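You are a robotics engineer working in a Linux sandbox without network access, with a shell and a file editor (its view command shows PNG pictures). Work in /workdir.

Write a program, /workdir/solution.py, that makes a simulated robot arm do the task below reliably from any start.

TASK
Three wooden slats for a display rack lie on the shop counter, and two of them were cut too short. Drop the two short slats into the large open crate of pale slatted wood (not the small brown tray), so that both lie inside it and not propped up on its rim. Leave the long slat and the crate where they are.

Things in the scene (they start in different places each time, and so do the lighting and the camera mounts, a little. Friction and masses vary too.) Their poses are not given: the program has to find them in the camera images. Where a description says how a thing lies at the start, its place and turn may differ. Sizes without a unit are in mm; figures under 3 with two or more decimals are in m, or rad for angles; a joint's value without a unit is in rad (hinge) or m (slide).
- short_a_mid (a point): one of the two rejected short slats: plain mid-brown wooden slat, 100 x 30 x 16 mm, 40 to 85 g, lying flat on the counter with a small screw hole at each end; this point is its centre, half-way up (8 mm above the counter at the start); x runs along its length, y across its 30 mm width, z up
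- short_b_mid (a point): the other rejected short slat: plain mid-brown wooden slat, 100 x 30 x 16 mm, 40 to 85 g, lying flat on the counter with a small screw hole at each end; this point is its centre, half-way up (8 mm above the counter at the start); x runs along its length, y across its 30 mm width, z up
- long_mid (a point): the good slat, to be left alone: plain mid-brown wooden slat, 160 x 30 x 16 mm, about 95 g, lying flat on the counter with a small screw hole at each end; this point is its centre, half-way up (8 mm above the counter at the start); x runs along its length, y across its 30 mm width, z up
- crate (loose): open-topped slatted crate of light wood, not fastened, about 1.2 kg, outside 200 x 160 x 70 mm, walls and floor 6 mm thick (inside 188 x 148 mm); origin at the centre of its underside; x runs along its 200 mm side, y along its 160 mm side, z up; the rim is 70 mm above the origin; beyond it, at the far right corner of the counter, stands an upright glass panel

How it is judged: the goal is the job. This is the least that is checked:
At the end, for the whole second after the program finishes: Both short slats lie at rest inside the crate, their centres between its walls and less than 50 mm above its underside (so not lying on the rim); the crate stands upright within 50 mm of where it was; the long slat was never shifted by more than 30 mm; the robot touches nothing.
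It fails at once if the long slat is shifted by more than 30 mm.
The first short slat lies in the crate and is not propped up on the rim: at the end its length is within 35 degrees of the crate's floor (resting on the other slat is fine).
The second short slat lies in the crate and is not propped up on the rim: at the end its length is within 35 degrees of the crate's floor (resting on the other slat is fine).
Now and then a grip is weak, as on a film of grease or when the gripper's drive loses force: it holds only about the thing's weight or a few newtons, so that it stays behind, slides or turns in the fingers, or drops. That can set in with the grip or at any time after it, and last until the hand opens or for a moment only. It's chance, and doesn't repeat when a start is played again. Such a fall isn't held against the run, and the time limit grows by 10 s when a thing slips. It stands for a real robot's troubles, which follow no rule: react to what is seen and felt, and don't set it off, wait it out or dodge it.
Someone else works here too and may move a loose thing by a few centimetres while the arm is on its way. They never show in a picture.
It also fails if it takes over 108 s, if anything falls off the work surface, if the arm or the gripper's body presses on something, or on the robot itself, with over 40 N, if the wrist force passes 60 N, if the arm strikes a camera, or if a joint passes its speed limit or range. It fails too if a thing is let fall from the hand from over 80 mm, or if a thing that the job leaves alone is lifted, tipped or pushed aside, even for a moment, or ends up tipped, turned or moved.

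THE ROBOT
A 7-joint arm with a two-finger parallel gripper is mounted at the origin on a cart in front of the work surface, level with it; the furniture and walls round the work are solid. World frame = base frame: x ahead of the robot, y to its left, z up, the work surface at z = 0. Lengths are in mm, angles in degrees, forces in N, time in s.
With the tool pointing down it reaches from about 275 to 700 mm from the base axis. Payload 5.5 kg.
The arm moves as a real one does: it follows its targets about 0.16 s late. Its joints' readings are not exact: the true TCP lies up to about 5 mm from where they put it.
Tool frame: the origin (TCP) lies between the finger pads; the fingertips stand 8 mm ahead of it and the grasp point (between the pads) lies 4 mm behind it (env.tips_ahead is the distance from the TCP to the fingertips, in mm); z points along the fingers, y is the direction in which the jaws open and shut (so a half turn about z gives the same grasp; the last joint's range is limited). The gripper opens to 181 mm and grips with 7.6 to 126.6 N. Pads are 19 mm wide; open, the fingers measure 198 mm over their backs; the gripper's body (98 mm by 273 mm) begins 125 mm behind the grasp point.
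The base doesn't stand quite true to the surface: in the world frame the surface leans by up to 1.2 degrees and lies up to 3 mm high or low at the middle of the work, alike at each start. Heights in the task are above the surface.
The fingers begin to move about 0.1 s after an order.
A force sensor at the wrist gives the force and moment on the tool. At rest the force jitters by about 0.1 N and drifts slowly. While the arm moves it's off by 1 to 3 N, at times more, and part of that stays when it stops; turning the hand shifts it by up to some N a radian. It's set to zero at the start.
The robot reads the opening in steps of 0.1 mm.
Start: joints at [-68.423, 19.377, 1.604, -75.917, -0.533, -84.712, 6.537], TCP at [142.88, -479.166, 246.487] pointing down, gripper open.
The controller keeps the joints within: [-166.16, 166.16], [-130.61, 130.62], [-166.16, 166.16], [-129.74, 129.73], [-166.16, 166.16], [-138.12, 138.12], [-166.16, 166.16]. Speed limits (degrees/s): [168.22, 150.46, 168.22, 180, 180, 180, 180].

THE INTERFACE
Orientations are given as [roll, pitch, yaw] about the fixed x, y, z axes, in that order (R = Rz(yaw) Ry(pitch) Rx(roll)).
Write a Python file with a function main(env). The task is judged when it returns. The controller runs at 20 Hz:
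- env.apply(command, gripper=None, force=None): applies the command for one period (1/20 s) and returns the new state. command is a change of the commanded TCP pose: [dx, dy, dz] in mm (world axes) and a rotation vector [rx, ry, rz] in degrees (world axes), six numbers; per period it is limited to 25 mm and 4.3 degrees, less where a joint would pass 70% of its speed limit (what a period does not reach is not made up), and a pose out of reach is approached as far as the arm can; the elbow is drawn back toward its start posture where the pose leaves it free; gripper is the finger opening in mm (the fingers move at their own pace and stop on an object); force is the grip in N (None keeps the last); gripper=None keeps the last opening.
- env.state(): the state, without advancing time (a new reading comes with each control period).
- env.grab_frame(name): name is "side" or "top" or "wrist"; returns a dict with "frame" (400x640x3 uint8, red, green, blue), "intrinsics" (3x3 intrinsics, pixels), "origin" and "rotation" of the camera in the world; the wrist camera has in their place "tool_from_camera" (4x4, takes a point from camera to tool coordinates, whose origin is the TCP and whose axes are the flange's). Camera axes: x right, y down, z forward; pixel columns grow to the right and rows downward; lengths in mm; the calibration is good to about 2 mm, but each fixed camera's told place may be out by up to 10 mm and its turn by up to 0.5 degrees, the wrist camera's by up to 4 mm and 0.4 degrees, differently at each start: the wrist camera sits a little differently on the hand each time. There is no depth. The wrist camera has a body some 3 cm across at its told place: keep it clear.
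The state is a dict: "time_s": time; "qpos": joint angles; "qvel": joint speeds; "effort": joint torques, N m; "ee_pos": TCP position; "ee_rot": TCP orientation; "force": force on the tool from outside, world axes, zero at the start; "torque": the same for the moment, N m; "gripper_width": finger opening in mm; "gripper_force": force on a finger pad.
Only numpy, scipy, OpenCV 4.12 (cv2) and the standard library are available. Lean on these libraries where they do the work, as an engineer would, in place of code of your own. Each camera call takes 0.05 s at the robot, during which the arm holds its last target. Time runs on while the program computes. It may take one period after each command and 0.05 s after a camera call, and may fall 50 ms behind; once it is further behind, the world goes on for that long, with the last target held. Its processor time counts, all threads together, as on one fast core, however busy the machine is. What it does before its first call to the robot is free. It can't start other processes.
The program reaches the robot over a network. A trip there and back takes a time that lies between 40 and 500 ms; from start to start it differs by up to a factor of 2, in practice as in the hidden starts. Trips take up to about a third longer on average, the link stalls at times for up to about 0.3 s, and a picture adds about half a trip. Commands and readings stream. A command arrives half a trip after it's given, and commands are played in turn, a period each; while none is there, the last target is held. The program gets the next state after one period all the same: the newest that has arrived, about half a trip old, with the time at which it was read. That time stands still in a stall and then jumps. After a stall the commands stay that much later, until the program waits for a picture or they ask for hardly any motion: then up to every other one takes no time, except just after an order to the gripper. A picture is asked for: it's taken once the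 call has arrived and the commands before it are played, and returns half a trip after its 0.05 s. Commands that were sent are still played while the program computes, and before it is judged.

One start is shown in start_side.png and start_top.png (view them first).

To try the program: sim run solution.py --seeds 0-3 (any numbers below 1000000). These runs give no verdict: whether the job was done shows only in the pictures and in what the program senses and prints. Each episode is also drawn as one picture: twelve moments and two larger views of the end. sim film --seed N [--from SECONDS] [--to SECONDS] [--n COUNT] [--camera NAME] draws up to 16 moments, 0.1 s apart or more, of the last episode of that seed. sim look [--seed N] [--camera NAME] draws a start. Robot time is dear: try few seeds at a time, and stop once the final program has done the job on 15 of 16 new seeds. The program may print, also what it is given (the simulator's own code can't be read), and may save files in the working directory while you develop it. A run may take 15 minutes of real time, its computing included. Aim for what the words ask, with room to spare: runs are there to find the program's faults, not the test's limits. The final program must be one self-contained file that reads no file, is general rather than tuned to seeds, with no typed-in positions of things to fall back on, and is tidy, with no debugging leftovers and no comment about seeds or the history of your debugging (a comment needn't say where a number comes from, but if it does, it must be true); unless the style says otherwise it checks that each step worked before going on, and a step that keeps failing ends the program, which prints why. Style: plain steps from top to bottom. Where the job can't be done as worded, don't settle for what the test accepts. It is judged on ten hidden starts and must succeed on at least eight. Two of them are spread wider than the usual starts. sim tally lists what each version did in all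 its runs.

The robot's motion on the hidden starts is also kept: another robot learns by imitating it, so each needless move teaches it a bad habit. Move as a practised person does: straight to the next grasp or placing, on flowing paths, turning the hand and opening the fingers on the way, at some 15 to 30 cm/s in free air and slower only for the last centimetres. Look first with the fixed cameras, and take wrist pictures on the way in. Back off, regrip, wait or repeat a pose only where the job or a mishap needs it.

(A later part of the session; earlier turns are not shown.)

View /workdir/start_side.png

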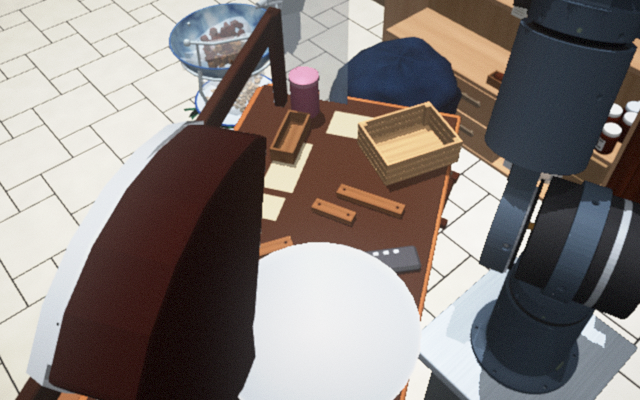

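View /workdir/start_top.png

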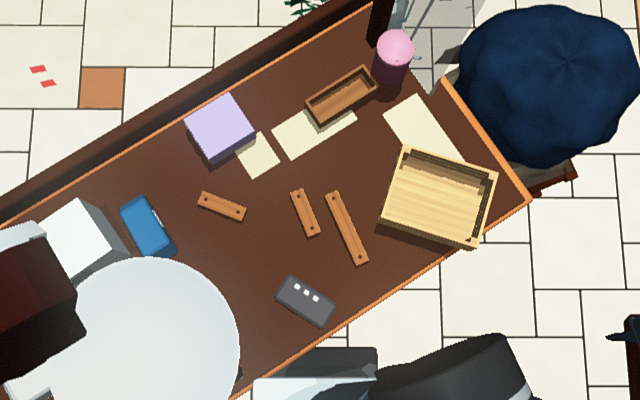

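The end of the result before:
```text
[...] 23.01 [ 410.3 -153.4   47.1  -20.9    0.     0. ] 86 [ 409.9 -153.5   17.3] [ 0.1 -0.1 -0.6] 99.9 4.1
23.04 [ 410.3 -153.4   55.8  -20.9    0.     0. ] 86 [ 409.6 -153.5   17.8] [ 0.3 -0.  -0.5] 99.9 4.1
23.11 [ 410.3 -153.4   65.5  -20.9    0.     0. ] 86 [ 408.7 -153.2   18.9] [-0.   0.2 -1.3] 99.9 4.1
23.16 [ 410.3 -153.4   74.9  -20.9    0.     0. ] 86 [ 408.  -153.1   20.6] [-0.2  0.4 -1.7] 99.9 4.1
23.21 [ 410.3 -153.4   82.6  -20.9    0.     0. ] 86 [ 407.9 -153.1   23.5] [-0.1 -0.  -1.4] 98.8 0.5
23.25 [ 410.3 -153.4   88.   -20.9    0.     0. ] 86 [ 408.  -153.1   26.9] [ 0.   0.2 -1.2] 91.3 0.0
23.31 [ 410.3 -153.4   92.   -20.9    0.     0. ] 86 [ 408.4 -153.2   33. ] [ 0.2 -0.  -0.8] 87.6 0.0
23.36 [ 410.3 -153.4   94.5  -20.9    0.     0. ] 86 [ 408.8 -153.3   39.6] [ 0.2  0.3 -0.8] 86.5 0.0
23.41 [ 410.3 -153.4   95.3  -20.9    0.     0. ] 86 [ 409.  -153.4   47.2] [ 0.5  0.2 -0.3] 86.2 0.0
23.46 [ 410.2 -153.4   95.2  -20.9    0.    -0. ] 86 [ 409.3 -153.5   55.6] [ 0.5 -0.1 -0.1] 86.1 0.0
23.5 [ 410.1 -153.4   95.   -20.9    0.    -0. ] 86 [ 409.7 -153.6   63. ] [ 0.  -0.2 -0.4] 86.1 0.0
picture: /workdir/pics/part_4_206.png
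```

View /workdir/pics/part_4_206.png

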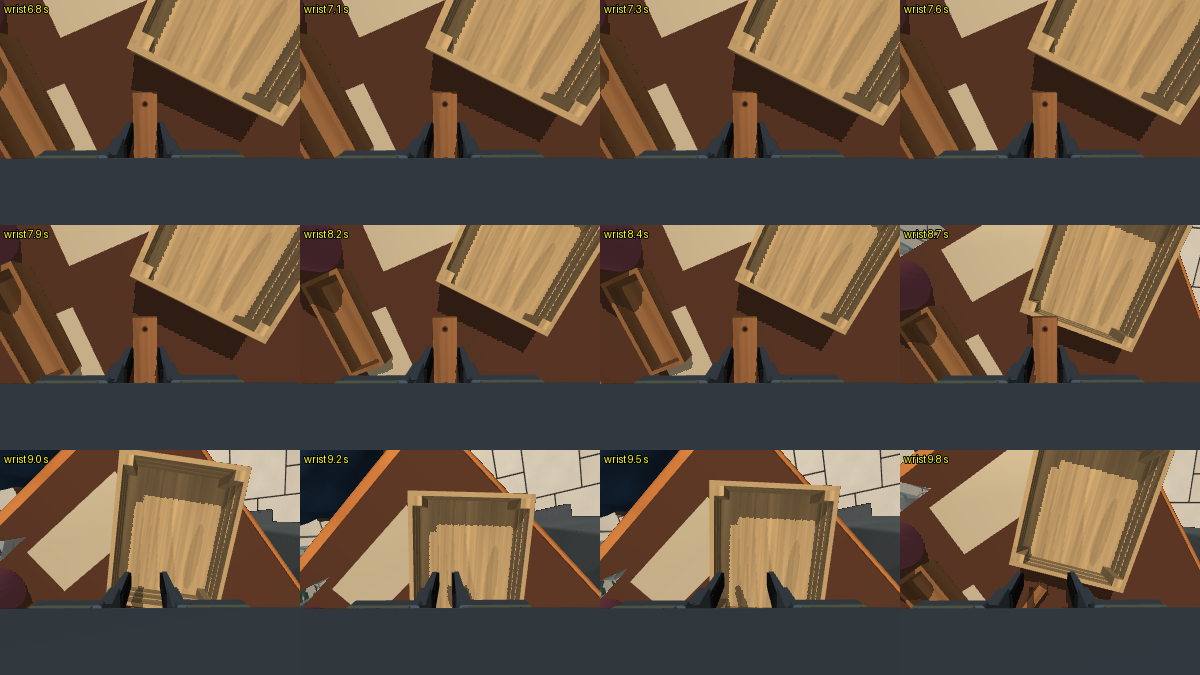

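```bash
cd /workdir && cat -n solution.py | sed -n 1,400p
```

```bash
cd /workdir && cat -n solution.py | sed -n 400,800p; cat hooks.py
```

```text
     1	"""Put the two short slats into the crate.  Lengths in mm, angles in degrees.
     2	
     3	The top camera finds the slats and the crate.  The wrist camera measures each again from just
     4	above, before the hand goes down.  A hand pose is [x, y, z, yaw, lean, cant]: lean tilts the hand
     5	about the axis on which the jaws open, and cant tilts it toward one finger.
     6	"""
     7	from dataclasses import dataclass, replace
     8	from functools import cache
     9	from itertools import product
    10	
    11	import cv2
    12	import numpy as np
    13	from scipy.optimize import linear_sum_assignment
    14	from scipy.spatial.transform import Rotation
    15	
    16	cv2.setNumThreads(1)
    17	
    18	SHORT, SHORT_ON_EDGE, LONG, CRATE = (100, 30, 16), (100, 16, 30), (160, 30, 16), (200, 160, 70)
    19	WALL = 6                    # thickness of the crate's walls and floor
    20	REACH = 700
    21	RATE = 20                   # control periods per second
    22	RAMP = 8                    # periods over which a movement speeds up or slows down
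    23	TRAVEL, LIFT, APPROACH, GENTLE = 280, 200, 160, 70      # mm/s
    24	LOOK_HEIGHT, CARRY_HEIGHT = 95, 115                     # of the TCP above the counter
    25	TIP_GAP = 5                 # fingertips above what the slat lies on
    26	CANTED_TIP_GAP = 1.5        # of the lower finger, so that the higher one still reaches the slat
    27	RELEASE_GAP = 10            # slat above the crate's floor when it is let go
    28	FIRST_LIFT = 24             # made gently, until the slat is above its neighbours
    29	RELOOK_TURN = 45            # a larger turn after a look is made up high, and followed by a new look
    30	GRIP_FORCE = 16
    31	MAX_ATTEMPTS = 7            # for both slats together
    32	UP = np.array([0.0, 0.0, 1.0])
    33	
    34	# The shop's fixed furniture: x, y, yaw, length, width; and for keep-out blocks also
    35	# corner radius, height, margin to keep.
    36	COUNTER = (410, 266, 33, 498, 1160)             # inside its slat-coloured trim
    37	TRAY = (729, -20, -56, 150, 64, 0, 36, 10)
    38	FURNISHINGS = [
    39	    TRAY,
    40	    (214, 332, 0, 324, 324, 162, 188, 14),      # pan of the scale
    41	    (203, 317, 33, 280, 200, 0, 60, 12),        # foot of the scale
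    42	    (237, 538, 33, 110, 400, 0, 600, 25),       # head of the scale
    43	    (650, 422, 33, 200, 1400, 0, 295, 18),      # rail along the back, and all below it
    44	    (671, 436, 33, 200, 1400, 0, 1000, 20),     # glass screen above the rail
    45	    (902, -105, 35, 400, 8, 0, 900, 25),        # glass panel in the corner
    46	    (798, -124, 0, 84, 84, 42, 120, 15),        # jar
    47	    (652, 230, 33, 100, 108, 0, 56, 10),        # lilac box
    48	    (442, 375, 33, 134, 62, 0, 115, 12),        # blue box
    49	    (408, 488, 35, 120, 110, 0, 140, 12),       # white box
    50	    (302, 58, 60, 120, 58, 0, 25, 10),          # grey keypad
    51	    (0, 0, 0, 380, 380, 190, 900, 25),          # the robot's own column
    52	]
    53	
    54	
    55	class Mishap(Exception):
    56	    """A step with a slat went wrong; `pose` is a hand pose from above which to look for it."""
    57	
    58	    def __init__(self, reason, slat, pose=None):
    59	        super().__init__(reason)
    60	        self.slat, self.pose = slat, pose
    61	
    62	
    63	class Failure(Exception):
    64	    """The job cannot be carried on."""
    65	
    66	
    67	# ---------------------------------------------------------------- geometry
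    68	
    69	def counter_height(xy):
    70	    """The counter's slightly leaning plane in the robot's frame, as measured by touch."""
    71	    return -2.0 - (xy[..., :2] - (500, 0)) @ (0.0122, 0.0164)
    72	
    73	
    74	def turn(yaw, pitch=0.0, roll=0.0):
    75	    angles = np.stack(np.broadcast_arrays(roll, pitch, yaw), axis=-1)
    76	    return Rotation.from_euler("xyz", angles, degrees=True).as_matrix()
    77	
    78	
    79	def hand_rotation(pose):
    80	    return turn(pose[..., 3], pose[..., 4], 180 + pose[..., 5])
    81	
    82	
    83	def shifted(pose, offset):
    84	    return pose + np.append(offset, (0, 0, 0))
    85	
    86	
    87	def grid(*axes):
    88	    return np.stack(np.meshgrid(*axes, indexing="ij"), axis=-1).reshape(-1, len(axes))
    89	
    90	
    91	def box_points(low, high, spacing=np.inf):
    92	    """Points along the edges of a box."""
    93	    points = grid(*[np.linspace(a, b, int(abs(b - a) / spacing) + 2) for a, b in zip(low, high)])
    94	    return points[((points == low) | (points == high)).sum(axis=1) >= 2]
    95	
    96	
    97	@dataclass(eq=False)
    98	class Thing:
    99	    """A slat or the crate, as a box."""
   100	    size: tuple
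   101	    centre: np.ndarray
   102	    yaw: float
   103	    pitch: float = 0.0
   104	    quality: float = 0.0        # how well the picture bore out its outline, 0 to 1
   105	
   106	    @classmethod
   107	    def footprint(cls, block):
   108	        return cls(block[3:5], np.array(block[:2]), block[2])
   109	
   110	    def become(self, other):
   111	        vars(self).update(vars(other))
   112	
   113	    def covers(self, points, margin):
   114	        offsets = np.abs((points[..., :2] - self.centre[:2]) @ turn(self.yaw)[:2, :2])
   115	        return np.all(offsets < np.array(self.size[:2]) / 2 + margin, axis=-1)
   116	
   117	    def edges(self):
   118	        half = np.array(self.size) / 2
   119	        return self.centre + box_points(-half, half, 10) @ turn(self.yaw, self.pitch).T
   120	
   121	    def blocks(self):
   122	        """Keep-out blocks: the whole of a slat, the walls and corner posts of the crate."""
   123	        top = self.edges()[:, 2].max()
   124	        length, width, _ = self.size
   125	        if self.size != CRATE:
   126	            return [(*self.centre[:2], self.yaw, length, width, 0, top, 7)]
   127	        x, y = (length - WALL) / 2, (width - WALL) / 2
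   128	        parts = [(side * x, 0, WALL, width) for side in (-1, 1)]
   129	        parts += [(0, side * y, length, WALL) for side in (-1, 1)]
   130	        parts += [(a * (x - 7), b * (y - 7), 20, 20) for a, b in product((-1, 1), repeat=2)]
   131	        return [(*(self.centre + turn(self.yaw) @ (u, v, 0))[:2], self.yaw, du, dv, 0, top, 10)
   132	                for u, v, du, dv in parts]
   133	
   134	
   135	# ---------------------------------------------------------------- seeing
   136	
   137	class View:
   138	    """A calibrated picture, reduced mainly to colour ratios, which shadows hardly change."""
   139	
   140	    def __init__(self, shot, origin, rotation):
   141	        self.origin = origin
   142	        self.projection = (shot["intrinsics"] @ rotation.T).T
   143	        self.focal = shot["intrinsics"][0, 0]
   144	        rgb = cv2.GaussianBlur(shot["frame"].astype(np.float32), (0, 0), 0.8)
   145	        r, g, b = cv2.split(np.log(rgb + 2))
   146	        yellow, red = g - b, r - g
   147	        hue = (rgb[..., 1] - rgb[..., 2]) / np.maximum(rgb[..., 0] - rgb[..., 2], 10)
   148	        hue -= np.median(hue[::4, ::4][red[::4, ::4] > 0.3])        # the counter's
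   149	        pale = np.maximum(0.33 - red, 0)
   150	        pale[rgb[..., 0] > 248] *= 0.4      # overexposure clips the red
   151	        self.layers = {
   152	            "slat": np.maximum(yellow - pale, 0.15) + np.clip(hue, 0, 0.1) + 0.06 * r,
   153	            "crate": yellow - 1.5 * red + 1.5 * np.minimum(yellow - 0.4, 0),
   154	            "hue above counter": hue,
   155	            "not finger": (2 * rgb[..., 0] - rgb[..., 2]) / 255,
   156	        }
   157	
   158	    def pixels(self, points):
   159	        rays = (points - self.origin) @ self.projection
   160	        return (rays[..., :2] / rays[..., 2:]).astype(np.float32)
   161	
   162	    def sample(self, layer, points):
   163	        """A layer's values at an (n, m, 3) array of points; NaN where they cannot be seen."""
   164	        pixels = self.pixels(points)
   165	        return np.vstack([cv2.remap(self.layers[layer], pixels[i:i + 30000], None, cv2.INTER_LINEAR,
   166	                                    borderValue=np.nan) for i in range(0, len(pixels), 30000)])
   167	
   168	    def hide(self, corners):
   169	        hull = cv2.convexHull(self.pixels(corners).astype(np.int32))
   170	        for layer in self.layers.values():
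   171	            cv2.fillConvexPoly(layer, hull, np.nan)
   172	
   173	
   174	def calibrate_wrist_camera(shot, opening):
   175	    """The camera's pose on the hand, corrected by where it sees the edges of the open fingers."""
   176	    mount = shot["tool_from_camera"].copy()
   177	    view = View(shot, mount[:3, 3], mount[:3, :3])
   178	    pad = opening / 2
   179	    edges = [((-7, pad, 8), (7, pad, 8), (0, 0, 2.5)),          # from, to, outward
   180	             ((-9.5, pad, 3), (-9.5, pad, -35), (-1.2, 0, 0)),
   181	             ((9.5, pad + 7, -3), (9.5, pad + 7, -40), (1.2, 0, 0))]
   182	    points = np.vstack([np.linspace(a, b, 10) for a, b, _ in edges])
   183	    points = np.vstack([points, points * (1, -1, 1)])
   184	    outward = np.tile(np.repeat([out for _, _, out in edges], 10, axis=0), (2, 1))
   185	    shift = np.zeros(3)
   186	    for step, reach in ((2.0, 2), (0.7, 1), (0.25, 0.7)):
   187	        trials = shift + step * grid(*[np.arange(-3, 4)] * 3)
   188	        moved = points - trials[:, None]
   189	        contrast = (view.sample("not finger", moved + reach * outward)
   190	                    - view.sample("not finger", moved - reach * outward))
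   191	        shift = trials[np.argmax(np.tanh(contrast / 0.5).sum(axis=1))]
   192	    if np.linalg.norm(shift) < 8:
   193	        mount[:3, 3] += shift
   194	    return mount
   195	
   196	
   197	def resting_centres(size, poses, base):
   198	    """Centres of boxes (x, y, yaw, pitch) whose lowest edge lies `base` above the counter."""
   199	    pitch = np.radians(poses[:, 3])
   200	    rise = (size[0] * np.abs(np.sin(pitch)) + size[2] * np.cos(pitch)) / 2
   201	    return np.column_stack([poses[:, :2], counter_height(poses) + base + rise])
   202	
   203	
   204	def outline_score(view, size, poses, base, reach, count=10):
   205	    """For many poses of a box: how clearly the colour changes across its outline, up to 1."""
   206	    centres, rotations = resting_centres(size, poses, base), turn(poses[:, 2], poses[:, 3])
   207	    half = np.array(size) / 2
   208	    normals = np.repeat([[1, 0, 0], [-1, 0, 0], [0, 1, 0], [0, -1, 0]], count, axis=0)
   209	    along = np.tile(np.linspace(-0.85, 0.85, count), 4)[:, None] * np.abs(normals[:, [1, 0, 2]])
   210	    # The outline follows a side's lower edge where that side faces the camera, else its upper.
   211	    camera = np.einsum("nji,nj->ni", rotations, view.origin - centres)
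   212	    faces_camera = camera @ normals.T > np.abs(normals) @ half
   213	    outline = (normals + along + np.where(faces_camera, -1, 1)[..., None] * UP) * half
   214	    to_world = rotations.transpose(0, 2, 1)
   215	    outline, outward = outline @ to_world + centres[:, None], reach * normals @ to_world
   216	    layer = "crate" if size == CRATE else "slat"
   217	    step = view.sample(layer, outline - outward) - view.sample(layer, outline + outward)
   218	    support = np.tanh(step / 0.1).reshape(len(poses), 4, count)
   219	    seen, total = np.isfinite(support).sum(axis=2), np.nansum(support, axis=2)
   220	    # About three sides must show; of the crate, which the hand largely hides, a part of each.
   221	    shown = np.minimum(seen / (count * (0.3 if size == CRATE else 1)), 1)
   222	    overall = (shown * total / np.maximum(seen, 1)).sum(axis=1) / np.maximum(shown.sum(axis=1), 2.8)
   223	    weaker_flank = ((total + 0.5) / (seen + 1))[:, 2:].min(axis=1)
   224	    return 0.7 * overall + 0.3 * weaker_flank
   225	
   226	
   227	def likely_places(view, size, near, radius, spacing, others):
   228	    """Where a box's centre could be: within reach, on no other thing, and of the right colour."""
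   229	    offsets = np.arange(-radius, radius + 1, spacing)
   230	    places = grid(offsets, offsets)
   231	    places = places[np.linalg.norm(places, axis=1) <= radius] + near[:2]
   232	    places = places[np.linalg.norm(places, axis=1) < REACH + 40]
   233	    places = places[Thing.footprint(COUNTER).covers(places, 0)]
   234	    for other in (Thing.footprint(TRAY), *others):
   235	        places = places[~other.covers(places, 6)]
   236	    if len(places) <= 500:
   237	        return places
   238	    ring = turn(np.arange(0, 360, 30))[:, :, 0]
   239	    points = np.column_stack([places, counter_height(places) + size[2]])[:, None]
   240	    if size == CRATE:
   241	        merit = np.sort(view.sample("crate", points + 65 * ring), axis=1)[:, 1]
   242	    else:
   243	        core = view.sample("slat", points + 6 * ring).min(axis=1)
   244	        surround = np.sort(view.sample("slat", points + 28 * ring), axis=1)[:, 7]
   245	        merit = 1.2 * core - np.where(np.isnan(surround), core - 0.1, surround)
   246	    return places[np.argsort(-merit)[:500]]
   247	
   248	
   249	def is_wood(view, slat):
   250	    """Whether a fit has a slat's colour, and is not just a strip of counter between two things."""
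   251	    line = grid(np.linspace(-0.4, 0.4, 15), [0], [0.5]) * slat.size
   252	    hues = view.sample("hue above counter", slat.centre + line[None] @ turn(slat.yaw, slat.pitch).T)
   253	    return np.sum(hues > 0.03) > 0.5 * np.isfinite(hues).sum()
   254	
   255	
   256	def find(view, size, near, radius, others=(), base=0, pitches=(0,), least=0.6):
   257	    """The box of this size that best fits the picture within `radius` of a point, or None."""
   258	    spacing = 10 if size == CRATE else 6
   259	    places = likely_places(view, size, near, radius, spacing, others)
   260	    turns = grid(np.arange(-180, 0, 1000 / size[0]), pitches)
   261	    poses = np.hstack([np.repeat(places, len(turns), axis=0), np.tile(turns, (len(places), 1))])
   262	    if not len(poses):
   263	        return None
   264	    poses = poses[np.argsort(-outline_score(view, size, poses, base, spacing, 4))[:200]]
   265	
   266	    # Refine the best few distinct poses on ever finer grids.
   267	    pixel = np.linalg.norm(view.origin - near) / view.focal
   268	    steps = grid(*[np.arange(-2, 3)] * 3, [-3, 0, 3] if any(pitches) else [0])
   269	    steps = steps * (1, 1, 115 / size[0], 1)
   270	    fits = []
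   271	    while len(poses) and len(fits) < 4:
   272	        pose = poses[0]
   273	        for step in (2.5, 1.5, 0.8, 0.4):
   274	            trials = pose + step * steps
   275	            pose = trials[np.argmax(outline_score(view, size, trials, base, max(2 * step, pixel)))]
   276	        quality = outline_score(view, size, pose[None], base, 4)[0]
   277	        fits.append(Thing(size, resting_centres(size, pose[None], base)[0], *pose[2:], quality))
   278	        poses = poses[np.linalg.norm(poses[:, :2] - poses[0, :2], axis=1) > 12]
   279	    fits = [fit for fit in fits if fit.quality > least and (size == CRATE or is_wood(view, fit))]
   280	    return max(fits, key=lambda fit: fit.quality, default=None)
   281	
   282	
   283	class Scene:
   284	    """What is known of the crate and the three slats."""
   285	
   286	    def __init__(self):
   287	        self.crate, self.long, self.shorts = None, None, []
   288	
   289	    def survey(self, view, placed):
   290	        """Find everything but the slats already placed in a picture of the whole counter."""
   291	        middle, radius = np.array([500.0, 0.0, 0.0]), 450
   292	        crate = find(view, CRATE, middle, radius, least=0.65)
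   293	        long = crate and find(view, LONG, middle, radius, [crate], least=0.78)
   294	        if not long:
   295	            return False
   296	        shorts = list(placed)
   297	        while len(shorts) < 2:
   298	            others = [long, *shorts]
   299	            slat = (find(view, SHORT, middle, radius, others, least=0.78)
   300	                    or find(view, SHORT_ON_EDGE, middle, radius, others, least=0.78))
   301	            if not slat:
   302	                return False
   303	            shorts.append(slat)
   304	        self.crate, self.long, self.shorts = crate, long, shorts
   305	        return True
   306	
   307	    def find_short(self, view, near, radius, others, any_way_up):
   308	        """A short slat lying flat; or, on clear evidence, on edge, on something, or leaning."""
   309	        base = WALL if self.crate.covers(near, 0) else 0
   310	        flat = find(view, SHORT, near, radius, others, base)
   311	        if not any_way_up or (flat and flat.quality > 0.85):
   312	            return flat
   313	        least = max(flat.quality + 0.08, 0.75) if flat else 0.7
   314	        fits = [find(view, SHORT_ON_EDGE, near, radius, others, base, least=least),
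   315	                find(view, SHORT, near, radius, others, base + SHORT[2], least=least),
   316	                find(view, SHORT, near, radius, others, base, (-55, -40, -20, 20, 40, 55), least)]
   317	        if self.crate.covers(near, radius):
   318	            fits.append(find(view, SHORT, near, radius, others, CRATE[2], least=least + 0.05))
   319	        return max(filter(None, fits), key=lambda fit: fit.quality, default=flat)
   320	
   321	    def update(self, view, slats, any_way_up=False, lost=None):
   322	        """Measure the crate, the long slat and these short slats again; return those seen."""
   323	        inside = [slat for slat in slats if slat is not lost and self.lies_in_crate(slat)]
   324	        crate = find(view, CRATE, self.crate.centre, 70, least=0.68) or self.crate
   325	        for slat in inside:
   326	            slat.centre = slat.centre + crate.centre - self.crate.centre
   327	        self.crate = crate
   328	        self.long = find(view, LONG, self.long.centre, 24, least=0.65) or self.long
   329	        fits = []
   330	        for slat in sorted(slats, key=lambda slat: slat is lost):
   331	            radius = 120 if slat is lost else 30 if slat in inside else 66
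   332	            fit = self.find_short(view, slat.centre, radius, [self.long, *fits], any_way_up)
   333	            fits += [fit] if fit else []
   334	        if not fits:
   335	            return []
   336	        apart = [[np.linalg.norm(slat.centre - fit.centre) ** 2 for fit in fits] for slat in slats]
   337	        pairs = [(slats[i], fits[j]) for i, j in zip(*linear_sum_assignment(apart))]
   338	        for slat, fit in pairs:
   339	            slat.become(fit)
   340	        return [slat for slat, _ in pairs]
   341	
   342	    def lies_in_crate(self, slat):
   343	        height = slat.centre[2] - counter_height(slat.centre)
   344	        return self.crate.covers(slat.centre, -WALL) and height < 42 and abs(slat.pitch) < 28
   345	
   346	    def blocks(self, without=None):
   347	        things = [thing for thing in (self.crate, self.long, *self.shorts) if thing is not without]
   348	        return np.array(FURNISHINGS + [block for thing in things for block in thing.blocks()])
   349	
   350	
   351	# ---------------------------------------------------------------- planning
   352	
   353	def finger_boxes(opening):
   354	    """Opposite corners of each finger's pad, shank and carriage, in the tool frame."""
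   355	    for side in (-1, 1):
   356	        pad = side * opening / 2
   357	        yield (-9.5, pad, 8), (9.5, pad + side * 8.5, -50)
   358	        yield (-11, pad, -50), (11, pad + side * 18, -125)
   359	        yield (-23, pad + side * 12, -122), (23, pad + side * 70, -127)
   360	
   361	
   362	HAND_BODY = np.vstack([
   363	    box_points((-33, -137, -127), (33, 137, -252), 25),         # body
   364	    box_points((-33, -137, -190), (33, 137, -190), 25),
   365	    box_points((-66, -25, -122), (-33, 25, -185), 25),          # fitting on its back
   366	    box_points((57, -15, -217), (93, 25, -253)),                # wrist camera
   367	])
   368	WRIST_BEHIND = 448          # from the TCP to the axis of the wrist joint
   369	WRIST_HOUSING = np.vstack([                                     # forward, left, up from there
   370	    box_points((-48, 153, -35), (48, 153, 35), 25),
   371	    box_points((-48, -35, 0), (48, 153, 0), 30),
   372	    box_points((-100, 110, 0), (0, 155, 0), 25),
   373	])
   374	
   375	
   376	@cache
   377	def hand_points(opening):
   378	    return np.vstack([HAND_BODY, *[box_points(*box, 16) for box in finger_boxes(opening)]])
   379	
   380	
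   381	def wrist_points(poses, axes):
   382	    """The wrist's housing, which juts out to the left, square to the forearm and the hand."""
   383	    wrist = poses[:, :3] - WRIST_BEHIND * axes
   384	    heading = np.degrees(np.arctan2(wrist[:, 1], wrist[:, 0])) + 8
   385	    forearm = turn(heading, 22)[:, :, 0]
   386	    left = np.cross(forearm, axes)
   387	    left /= np.linalg.norm(left, axis=1, keepdims=True)
   388	    return wrist[:, None] + WRIST_HOUSING @ np.stack([forearm, left, np.cross(forearm, left)], 1)
   389	
   390	
   391	def intrusion(poses, points, blocks):
   392	    """Per pose and block, the share of its margin that the hand's points use up; 1 is contact."""
   393	    rotations = hand_rotation(poses)
   394	    world = np.hstack([points @ rotations.transpose(0, 2, 1) + poses[:, None, :3],
   395	                       wrist_points(poses, rotations[:, :, 2])])
   396	    world, blocks = world.astype(np.float32)[..., None], blocks.astype(np.float32)
   397	    x, y, yaw, length, width, radius, top, margin = blocks.T
   398	    dx, dy = world[:, :, 0] - x, world[:, :, 1] - y
   399	    cos, sin = np.cos(np.radians(yaw)), np.sin(np.radians(yaw))
   400	    u = np.abs(cos * dx + sin * dy) - length / 2 + radius
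```

```text
   400	    u = np.abs(cos * dx + sin * dy) - length / 2 + radius
   401	    v = np.abs(cos * dy - sin * dx) - width / 2 + radius
   402	    beside = np.sqrt(np.maximum(u, 0) ** 2 + np.maximum(v, 0) ** 2) - radius
   403	    beside += np.minimum(np.maximum(u, v), 0)
   404	    distance = np.maximum(beside, world[:, :, 2] - top).min(axis=1)
   405	    return np.maximum(1 - distance / margin, 0)
   406	
   407	
   408	def backed_off(pose, height):
   409	    """The pose drawn back along the fingers until the TCP is `height` above the counter."""
   410	    axis = hand_rotation(pose)[:, 2]
   411	    rise = max(counter_height(pose) + height - pose[2], 0)
   412	    return shifted(pose, axis * rise / axis[2])
   413	
   414	
   415	def within_reach(pose):
   416	    wrist = pose[:3] - WRIST_BEHIND * hand_rotation(pose)[:, 2]
   417	    last_joint = np.degrees(np.arctan2(wrist[1], wrist[0])) - pose[3]
   418	    return 290 < np.hypot(*wrist[:2]) < REACH - 5 and abs(last_joint) < 145
   419	
   420	
   421	@dataclass
   422	class Grasp:
   423	    slat: Thing
   424	    pose: np.ndarray
   425	    lifted: np.ndarray          # the pose once the slat is just above its neighbours
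   426	    opening: float              # of the fingers on the way in
   427	    width: float                # of the slat between them
   428	    cost: float = 0.0
   429	
   430	    def held_points(self):
   431	        """The slat's edges in the tool frame."""
   432	        return (self.slat.edges() - self.pose[:3]) @ hand_rotation(self.pose)
   433	
   434	
   435	def turning_cost(angle):
   436	    return 0.2 * abs(angle) + 0.0015 * angle ** 2
   437	
   438	
   439	def cheapest(options, crowding):
   440	    """The (cost, option) whose own cost plus that of coming near things is least, or None.
   441	    `crowding` yields an option's intrusions one by one, so that poor options are dropped early."""
   442	    best = None
   443	    for cost, option in sorted(options, key=lambda pair: pair[0]):
   444	        allowed = min(0.8, (best[0] - cost) / 150) if best else 0.8
   445	        if allowed <= 0:
   446	            break
   447	        worst = 0
   448	        for used in crowding(option):
   449	            worst = max(worst, used)
   450	            if worst >= allowed:
   451	                break
   452	        else:
   453	            best = cost + 150 * worst, option
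   454	    return best
   455	
   456	
   457	def grasp_options(slat, now, lined_up):
   458	    """Grips across the middle are cheapest; tilting the hand or gripping by the ends costs more."""
   459	    for quarter, lean, cant in product(range(-3, 6), range(-35, 36, 7), (0, -9, 9)):
   460	        by_ends = quarter % 2
   461	        yaw = slat.yaw + 90 * quarter
   462	        lean_when_flat = lean - slat.pitch * np.cos(np.radians(90 * quarter))
   463	        if abs(yaw) > 175 or abs(lean_when_flat) > 35 or (by_ends and (cant or slat.pitch)):
   464	            continue
   465	        width = slat.size[0 if by_ends else 1]
   466	        heights = turn(yaw, lean, 180 + cant)[2]
   467	        shifts = (0,) if by_ends else range(-36, 37, 12)
   468	        for shift, room in product(shifts, (16,) if cant else (26, 14)):
   469	            lowest_tip = np.abs(heights) @ (7.5, (width + room) / 2 + 8.5, 8)
   470	            gap = CANTED_TIP_GAP if cant else TIP_GAP
   471	            cost = (turning_cost(yaw - now[3]) + max(abs(lean), abs(lean_when_flat))
   472	                    + 0.3 * abs(lean - now[4]) + 1.3 * abs(shift) + 1.5 * (26 - room)
   473	                    + 40 * by_ends + 90 * bool(cant)
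   474	                    + 50 * (lined_up and abs(yaw - now[3]) > RELOOK_TURN))
   475	            for upright in (True, False) if lean else (True,):
   476	                yield cost + 5 * (not upright), (
   477	                    shift, gap + lowest_tip - 8, (yaw, lean, cant), width + room, width, upright)
   478	
   479	
   480	def plan_grasp(scene, slat, now, lined_up=False):
   481	    """The cheapest grasp for which the way in and the way out are clear, or None."""
   482	    blocks = scene.blocks(without=slat)
   483	    along = turn(slat.yaw, slat.pitch)[:, 0]
   484	
   485	    def build(shift, height, angles, opening, width, upright):
   486	        pose = np.append(slat.centre + shift * along + height * UP, angles)
   487	        axis = -UP if upright else hand_rotation(pose)[:, 2]
   488	        return Grasp(slat, pose, shifted(pose, axis * FIRST_LIFT / axis[2]), opening, width)
   489	
   490	    def crowding(option):
   491	        grasp = build(*option)
   492	        yield intrusion(grasp.pose[None], hand_points(grasp.opening), blocks).max()
   493	        yield 0 if within_reach(grasp.pose) else np.inf
   494	        way_in = np.linspace(grasp.pose, backed_off(grasp.pose, CARRY_HEIGHT), 6)[1:]
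   495	        yield intrusion(way_in, hand_points(grasp.opening), blocks).max()
   496	        way_out = np.vstack([np.linspace(grasp.pose, grasp.lifted, 4)[:-1],
   497	                             np.linspace(grasp.lifted, backed_off(grasp.lifted, CARRY_HEIGHT), 5)])
   498	        yield intrusion(way_out[3:], hand_points(grasp.width), blocks).max()
   499	        used = intrusion(way_out, grasp.held_points(), blocks)
   500	        yield np.where(used > used[0] + 0.03, used, 0).max()    # the slat may start out close
   501	
   502	    best = cheapest(grasp_options(slat, now, lined_up), crowding)
   503	    return best and replace(build(*best[1]), cost=best[0])
   504	
   505	
   506	def plan_release(scene, grasp, now):
   507	    """A hand pose that lays the slat flat in the crate, and the slat as it will then lie."""
   508	    crate, slat = scene.crate, grasp.slat
   509	    yaw_in_hand = grasp.pose[3] - slat.yaw
   510	    lean = grasp.pose[4] - slat.pitch * np.cos(np.radians(yaw_in_hand))
   511	    tcp_on_slat = (grasp.pose[:3] - slat.centre) @ turn(slat.yaw, slat.pitch)
   512	    placed = [other for other in scene.shorts if other is not slat and scene.lies_in_crate(other)]
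   513	    options = []
   514	    for angle in np.arange(-360, 540, 22.5):
   515	        yaw = crate.yaw + angle
   516	        if not -175 < yaw + yaw_in_hand < 175:
   517	            continue
   518	        along, across = turn(yaw)[:, 0], turn(yaw)[:, 1]
   519	        for aside, ahead, raised in product((-38, -27, 0, 27, 38), (0, -20, 20), (0, 18)):
   520	            centre = crate.centre + aside * across + ahead * along
   521	            centre[2] = counter_height(centre) + WALL + slat.size[2] / 2
   522	            position = centre + turn(yaw) @ tcp_on_slat + UP * (RELEASE_GAP + raised)
   523	            pose = np.array([*position, yaw + yaw_in_hand, lean, 0])
   524	            cost = (turning_cost(pose[3] - now[3]) + 0.1 * np.linalg.norm(pose[:2] - now[:2])
   525	                    + 10 * bool(angle % 180) + 15 * bool(angle % 90) + 0.4 * abs(ahead) + 1.5 * raised
   526	                    + 40 * (not placed and not aside))      # leave room for the second slat
   527	            options.append((cost, (pose, Thing(slat.size, centre, yaw))))
   528	    blocks = scene.blocks(without=slat)
   529	    points = np.vstack([hand_points(grasp.width + 10), grasp.held_points()])
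   530	
   531	    def crowding(option):
   532	        pose, laid = option
   533	        yield intrusion(shifted(pose, -4 * UP)[None], points, blocks).max()
   534	        yield 0 if within_reach(pose) and crate.covers(laid.edges(), -WALL - 10).all() else np.inf
   535	        yield 0.5 * any(other.covers(laid.edges(), 3).any() for other in placed)    # stacking
   536	        way_in = np.linspace(pose, backed_off(pose, CARRY_HEIGHT), 4)[1:]
   537	        yield intrusion(way_in, points, blocks).max()
   538	
   539	    best = cheapest(options, crowding)
   540	    if not best:
   541	        raise Failure("there is no clear way to lay the slat in the crate")
   542	    return best[1]
   543	
   544	
   545	def leg_steps(change, speed, bow=0.0):
   546	    """A movement cut into control periods, with a smooth start and end, and bowed sideways."""
   547	    seconds = max(np.linalg.norm(change[:3]) / speed, abs(change[3]) / 65, *abs(change[4:]) / 40)
   548	    pace = np.convolve(np.ones(max(round(seconds * RATE), 1)), np.hanning(RAMP + 2)[1:-1])
   549	    done = np.append(0, np.cumsum(pace) / pace.sum())[:, None]
   550	    return np.diff(done * change + 4 * done * (1 - done) * bow, axis=0)
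   551	
   552	
   553	def blend(start, legs, leads):
   554	    """One pose per period.  Each leg begins its `lead` periods before the last one slows down."""
   555	    begins = [0]
   556	    for leg, lead in zip(legs[:-1], leads):
   557	        begins.append(begins[-1] + max(len(leg) - RAMP + 1 - lead, 0))
   558	    steps = np.zeros((max(begin + len(leg) for begin, leg in zip(begins, legs)), 6))
   559	    for begin, leg in zip(begins, legs):
   560	        steps[begin:begin + len(leg)] += leg
   561	    return start + np.cumsum(steps, axis=0)
   562	
   563	
   564	def plan_route(start, target, points, blocks, lifted=None):
   565	    """Rise clear and travel on, by the most flowing path that crowds nothing more than its ends."""
   566	    legs, corner = [], start
   567	    if lifted is not None:
   568	        legs, corner = [leg_steps(lifted - start, GENTLE)], lifted
   569	    clear = backed_off(corner, CARRY_HEIGHT)
   570	    if clear[2] - corner[2] > 25:
   571	        legs, corner = legs + [leg_steps(clear - corner, LIFT)], clear
   572	    outward = shifted(np.zeros(6), np.append(corner[:2] + target[:2], 0))
   573	    outward /= np.linalg.norm(outward)
   574	    allowed = intrusion(np.array([start, target]), points, blocks).max(axis=0) + 0.1
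   575	    tried = []
   576	    for bow, lead in product((0, 45, -45, 90, -90), (3, 0, -RAMP)):
   577	        crossing = leg_steps(target - corner, TRAVEL, bow * outward)
   578	        path = blend(start, legs + [crossing], [0] * (len(legs) - 1) + [lead])
   579	        excess = (intrusion(path[::2], points, blocks) - allowed).max()
   580	        if excess <= 0:
   581	            return path
   582	        tried.append((excess, path))
   583	    excess, path = min(tried, key=lambda pair: pair[0])
   584	    if excess > 1:
   585	        raise Failure("there is no clear path for the hand")
   586	    return path
   587	
   588	
   589	# ---------------------------------------------------------------- moving
   590	
   591	class Arm:
   592	    """The robot, with the pose last commanded."""
   593	
   594	    def __init__(self, env):
   595	        self.env = env
   596	        self.state = env.state()
   597	        self.home = self.measured_pose()
   598	        self.pose, self.velocity = self.home, np.zeros(6)
   599	        self.opening = self.state["gripper_width"]
   600	        self.mount = calibrate_wrist_camera(env.grab_frame("wrist"), self.opening)
   601	
   602	    def measured_pose(self):
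   603	        roll, lean, yaw = self.state["ee_rot"]
   604	        return np.array([*self.state["ee_pos"], yaw, lean, roll % 360 - 180])
   605	
   606	    def step(self, pose):
   607	        spin = Rotation.from_matrix(hand_rotation(pose) @ hand_rotation(self.pose).T)
   608	        self.pose, self.velocity = pose, pose - self.pose
   609	        command = np.append(self.velocity[:3], spin.as_rotvec(degrees=True))
   610	        self.state = self.env.apply(command, self.opening, GRIP_FORCE)
   611	
   612	    def follow(self, path, trouble=lambda: False):
   613	        """Run along a path.  On trouble, brake and return the pose at which it was felt."""
   614	        for pose in path:
   615	            self.step(pose)
   616	            if trouble():
   617	                felt_at, velocity = self.measured_pose(), self.velocity
   618	                for share in (0.75, 0.45, 0.15):
   619	                    self.step(self.pose + share * velocity)
   620	                return felt_at
   621	        return None
   622	
   623	    def travel(self, target, blocks, opening):
   624	        """Take the empty hand to the target, setting the fingers once they are up in the clear."""
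   625	        height = self.pose[2] - counter_height(self.pose)
   626	        low = height < LOOK_HEIGHT - 10
   627	        path = plan_route(self.pose, target, hand_points(self.opening), blocks,
   628	                          backed_off(self.pose, height + 10) if low else None)
   629	        # The fingers answer sooner than the arm, so their order waits a little longer.
   630	        clear = np.argmax(path[:, 2] - counter_height(path) > LOOK_HEIGHT - 5) + 4 if low else 0
   631	        self.follow(path[:clear])
   632	        self.opening = opening
   633	        self.follow(path[clear:])
   634	
   635	    def descend(self, target, trouble=lambda: False):
   636	        """Line up on the way down and go gently at the end; stop on meeting resistance."""
   637	        level = backed_off(target, self.pose[2] - counter_height(target))
   638	        near = backed_off(target, target[2] - counter_height(target) + 28)
   639	        legs = [leg_steps(level - self.pose, APPROACH), leg_steps(near - level, APPROACH),
   640	                leg_steps(target - near, GENTLE)]
   641	        before = self.state["force"]
   642	        return self.follow(blend(self.pose, legs, [5, 0]),
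   643	                           lambda: trouble() or np.linalg.norm(self.state["force"] - before) > 12)
   644	
   645	    def set_fingers(self, opening, done, rise=0.0):
   646	        """Order an opening and wait until `done`, rising `rise` per period; say if it came about."""
   647	        self.opening = opening
   648	        for _ in range(2 * RATE):
   649	            self.step(shifted(self.pose, rise * UP))
   650	            if done(self.state["gripper_width"]):
   651	                return True
   652	        return False
   653	
   654	    def top_view(self):
   655	        shot = self.env.grab_frame("top")
   656	        return View(shot, shot["origin"], turn(*shot["rotation"][::-1]))
   657	
   658	    def wrist_view(self, held=None):
   659	        """A wrist picture with the hand, and what it holds, masked out."""
   660	        for _ in range(3):          # the arm is still catching up with its target
   661	            self.step(self.pose)
   662	        shot = self.env.grab_frame("wrist")
   663	        self.state = self.env.state()
   664	        position, rotation = self.state["ee_pos"], turn(*self.state["ee_rot"][::-1])
   665	        if np.linalg.norm(position - self.pose[:3]) > 6:        # it fell short of its commands
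   666	            self.pose = self.measured_pose()
   667	        view = View(shot, position + rotation @ self.mount[:3, 3], rotation @ self.mount[:3, :3])
   668	        parts = [box_points(*box) for box in finger_boxes(self.state["gripper_width"])]
   669	        parts = [part + 2 * np.sign(part - part.mean(axis=0)) for part in parts]
   670	        parts.append(box_points((-33, -137, -127), (22, 137, -150)))
   671	        for part in parts + ([] if held is None else [1.1 * held]):
   672	            view.hide(position + part @ rotation.T)
   673	        return view
   674	
   675	
   676	# ---------------------------------------------------------------- the job
   677	
   678	def survey(arm, scene, placed=()):
   679	    if not any(scene.survey(arm.top_view(), placed) for _ in range(3)):
   680	        raise Failure("the top camera does not show the crate and all the slats")
   681	
   682	
   683	def line_up(arm, scene, slats, any_way_up):
   684	    """Go over the slat that is easiest to take, look at it, and plan the grasp from that look."""
   685	    grasps = [grasp for slat in slats if (grasp := plan_grasp(scene, slat, arm.pose))]
   686	    if not grasps:
   687	        raise Failure("there is no room to grip the slat")
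   688	    grasp = min(grasps, key=lambda g: g.cost + 0.05 * np.linalg.norm(g.pose[:3] - arm.pose[:3]))
   689	    slat = grasp.slat
   690	    for _ in range(3):
   691	        look = backed_off(grasp.pose, max(LOOK_HEIGHT, grasp.pose[2] + 45))
   692	        arm.travel(look, scene.blocks(), grasp.opening)
   693	        if slat not in scene.update(arm.wrist_view(), scene.shorts, any_way_up):
   694	            raise Mishap("the slat is not where it was", slat)
   695	        if scene.lies_in_crate(slat):
   696	            return None
   697	        grasp = plan_grasp(scene, slat, arm.pose, lined_up=True)
   698	        if not grasp:
   699	            raise Mishap("there is no longer room to grip the slat", slat)
   700	        if np.abs(grasp.pose[3:] - arm.pose[3:]).max() < RELOOK_TURN:
   701	            return grasp
   702	    raise Mishap("the hand cannot be lined up with the slat", slat)
   703	
   704	
   705	def grip(arm, grasp):
   706	    arm.opening = grasp.opening
   707	    if arm.descend(grasp.pose) is not None:
   708	        raise Mishap("the fingers met something", grasp.slat, grasp.pose)
   709	    # Creeping up while the fingers close keeps the gripped slat from pressing on the counter.
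   710	    arm.set_fingers(grasp.width - 14, rise=0.17,
   711	                    done=lambda width: width < grasp.width - 5 or (
   712	                        width < grasp.width + 3 and arm.state["gripper_force"] > 0.5))
   713	    if abs(arm.state["gripper_width"] - grasp.width) > 4:
   714	        arm.set_fingers(grasp.opening, done=lambda width: width > grasp.opening - 4)
   715	        raise Mishap("the fingers did not close on the slat", grasp.slat, grasp.pose)
   716	
   717	
   718	def lay_in_crate(arm, scene, grasp):
   719	    """Carry the slat over the crate, look at the crate, lower the slat and let go."""
   720	    slat, held = grasp.slat, grasp.held_points()
   721	
   722	    def lost():
   723	        return arm.state["gripper_width"] < grasp.width - 5
   724	
   725	    def check_grip(pose):
   726	        if lost():
   727	            slat.centre = np.append(pose[:2], counter_height(pose) + slat.size[2] / 2)
   728	            raise Mishap("the slat slipped out of the fingers", slat, pose)
   729	
   730	    pose, laid = plan_release(scene, grasp, arm.pose)
   731	    for lifted in (grasp.lifted, None, None):
   732	        path = plan_route(arm.pose, backed_off(pose, CARRY_HEIGHT),
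   733	                          np.vstack([hand_points(grasp.width), held]), scene.blocks(slat), lifted)
   734	        check_grip(arm.follow(path, lost))
   735	        view, expected = arm.wrist_view(held), scene.crate
   736	        check_grip(arm.pose)
   737	        scene.update(view, [other for other in scene.shorts if other is not slat])
   738	        if scene.crate is expected:
   739	            scene.crate = find(view, CRATE, expected.centre, 120)
   740	        if not scene.crate:
   741	            raise Failure("the crate is not seen below the hand")
   742	        pose, laid = plan_release(scene, grasp, arm.pose)
   743	        if abs(pose[3] - arm.pose[3]) < RELOOK_TURN:
   744	            break
   745	    check_grip(arm.descend(pose, lost))
   746	    if not arm.set_fingers(grasp.width + 10, done=lambda width: width > grasp.width + 5):
   747	        raise Failure("the fingers do not open")
   748	    slat.become(laid)
   749	
   750	
   751	def check_crate(arm, scene, slat):
   752	    """Rise out of the crate and see how the slats lie; one may be hidden under the other."""
   753	    arm.travel(backed_off(arm.pose, CARRY_HEIGHT), scene.blocks(), arm.opening)
   754	    seen = scene.update(arm.wrist_view(), scene.shorts, any_way_up=True)
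   755	    if not any(other is slat or other.covers(slat.centre, 5) for other in seen):
   756	        raise Mishap("the slat is not seen where it was laid", slat, arm.pose)
   757	
   758	
   759	def find_again(arm, scene, slat, pose):
   760	    """Look for a slat from above a pose, or else with the top camera, the arm out of its way."""
   761	    opening = max(arm.opening, 56)
   762	    if pose is not None:
   763	        arm.travel(backed_off(pose, CARRY_HEIGHT), scene.blocks(), opening)
   764	        if slat in scene.update(arm.wrist_view(), scene.shorts, any_way_up=True, lost=slat):
   765	            return
   766	    arm.travel(arm.home, scene.blocks(), opening)
   767	    survey(arm, scene, [s for s in scene.shorts if s is not slat and scene.lies_in_crate(s)])
   768	
   769	
   770	def do_job(arm):
   771	    scene = Scene()
   772	    survey(arm, scene)
   773	    for attempt in range(MAX_ATTEMPTS + 1):
   774	        outside = [slat for slat in scene.shorts if not scene.lies_in_crate(slat)]
   775	        if not outside:
   776	            return
   777	        if attempt == MAX_ATTEMPTS:
   778	            raise Failure("a slat is still not lying in the crate after repeated tries")
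   779	        try:
   780	            grasp = line_up(arm, scene, outside, any_way_up=attempt + len(outside) > 2)
   781	            if grasp:
   782	                grip(arm, grasp)
   783	                lay_in_crate(arm, scene, grasp)
   784	                if len(outside) == 1:
   785	                    check_crate(arm, scene, grasp.slat)
   786	        except Mishap as mishap:
   787	            print(f"{arm.state['time_s']:.1f} s: {mishap}; looking again")
   788	            find_again(arm, scene, mishap.slat, mishap.pose)
   789	
   790	
   791	def main(env):
   792	    try:
   793	        do_job(Arm(env))
   794	        print("Done: both short slats lie in the crate.")
   795	    except Failure as failure:
   796	        print(f"Stopped: {failure}.")

import pickle as _pk, os as _os
np.set_printoptions(precision=1,suppress=True,linewidth=200)
_L={'shots':[],'log':[]}
def _d(t): return f"{t.size} {t.centre} y{t.yaw:.0f} p{t.pitch:.0f} q{t.quality:.2f}"
_wv=Arm.wrist_view
def _wv2(self,held=None):
    g=self.env.grab_frame
    v=_wv(self,held);print(f"t{self.state['time_s']:.1f} look cmd {self.pose} err {self.measured_pose()-self.pose} w{self.state['gripper_width']:.1f} f{self.state['gripper_force']:.1f}");return v
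Arm.wrist_view=_wv2
_vi=View.__init__
def _vi2(self,shot,o,r): _vi(self,shot,o,r);self.rec={'shot':shot,'o':o,'r':r,'things':[]};_L['shots'].append(self.rec)
View.__init__=_vi2
_up=Scene.update
def _up2(self,view,slats,*a,**k):
    c,l=self.crate,self.long;old=[s.centre for s in slats];r=_up(self,view,slats,*a,**k)
    T=r+[x for x,y in((self.crate,c),(self.long,l)) if x is not y];view.rec['things']=[dict(vars(t)) for t in T];view.rec['mask']=np.isnan(view.layers['slat'])
    print('    '+' | '.join(_d(t) for t in T));return r
Scene.update=_up2
_si=Scene.survey
def _si2(self,view,p):
    r=_si(self,view,p);T=[t for t in(self.crate,self.long,*self.shorts) if t];view.rec['things']=[dict(vars(t)) for t in T];print('top '+' | '.join(_d(t) for t in T));return r
Scene.survey=_si2
_st=Arm.step
def _st2(self,p): _st(self,p);_L['log'].append((p,self.opening,self.state))
Arm.step=_st2
_main=main
def main(env):
    try:_main(env)
    finally:
        k=len(_os.listdir('/workdir/dbg'));_pk.dump(_L,open(f'/workdir/dbg/{k}.pk','wb'));print('dump',k)
```

```bash
cd /workdir && python3 - <<'E'
s=open('solution.py').read()
s=s.replace('''        return arm.state["gripper_width"] < grasp.width - 5

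''','''        return arm.state["gripper_width"] < grasp.width - 5 and arm.state["gripper_force"] < 0.5

''')
s=s.replace('''                    + 10 * bool(angle % 180) + 15 * bool(angle % 90) + 0.4 * abs(ahead) + 1.5 * raised
''','''                    + 10 * bool(angle % 180) + 15 * bool(angle % 90)
                    + 0.4 * abs(ahead) + 1.5 * raised
''')
open('solution.py','w').write(s)
E
awk 'length>100{print FILENAME": "FNR}' solution.py; python3 -m pyflakes solution.py 2>&1 | head; cat fl.py; cat ff.py; ls dbg; sim run --help | head -30
```

```text
solution.py: 647
import pickle,sys,numpy as np
np.set_printoptions(precision=1,suppress=True,linewidth=200)
L=pickle.load(open(f'dbg/{sys.argv[1]}.pk','rb'))['log']
a,b=map(float,sys.argv[2:4])
for p,o,s in L:
    if a<=s['time_s']<=b:print(round(s['time_s'],2),p,o,s['ee_pos'],s['force'],round(s['gripper_width'],1),round(s['gripper_force'],1))
import pickle,numpy as np,sys
for k in sys.argv[1:]:
    print(k,[(round(s['time_s'],1),s['force'].round().astype(int).tolist()) for p,o,s in pickle.load(open(f'/workdir/dbg/{k}.pk','rb'))['log'] if np.linalg.norm(s['force'])>6])
0.pk
1.pk
2.pk
3.pk
usage: sim run [-h] [--seeds SEEDS] [--film] program

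positional arguments:
  program

options:
  -h, --help     show this help message and exit
  --seeds SEEDS
  --film
```

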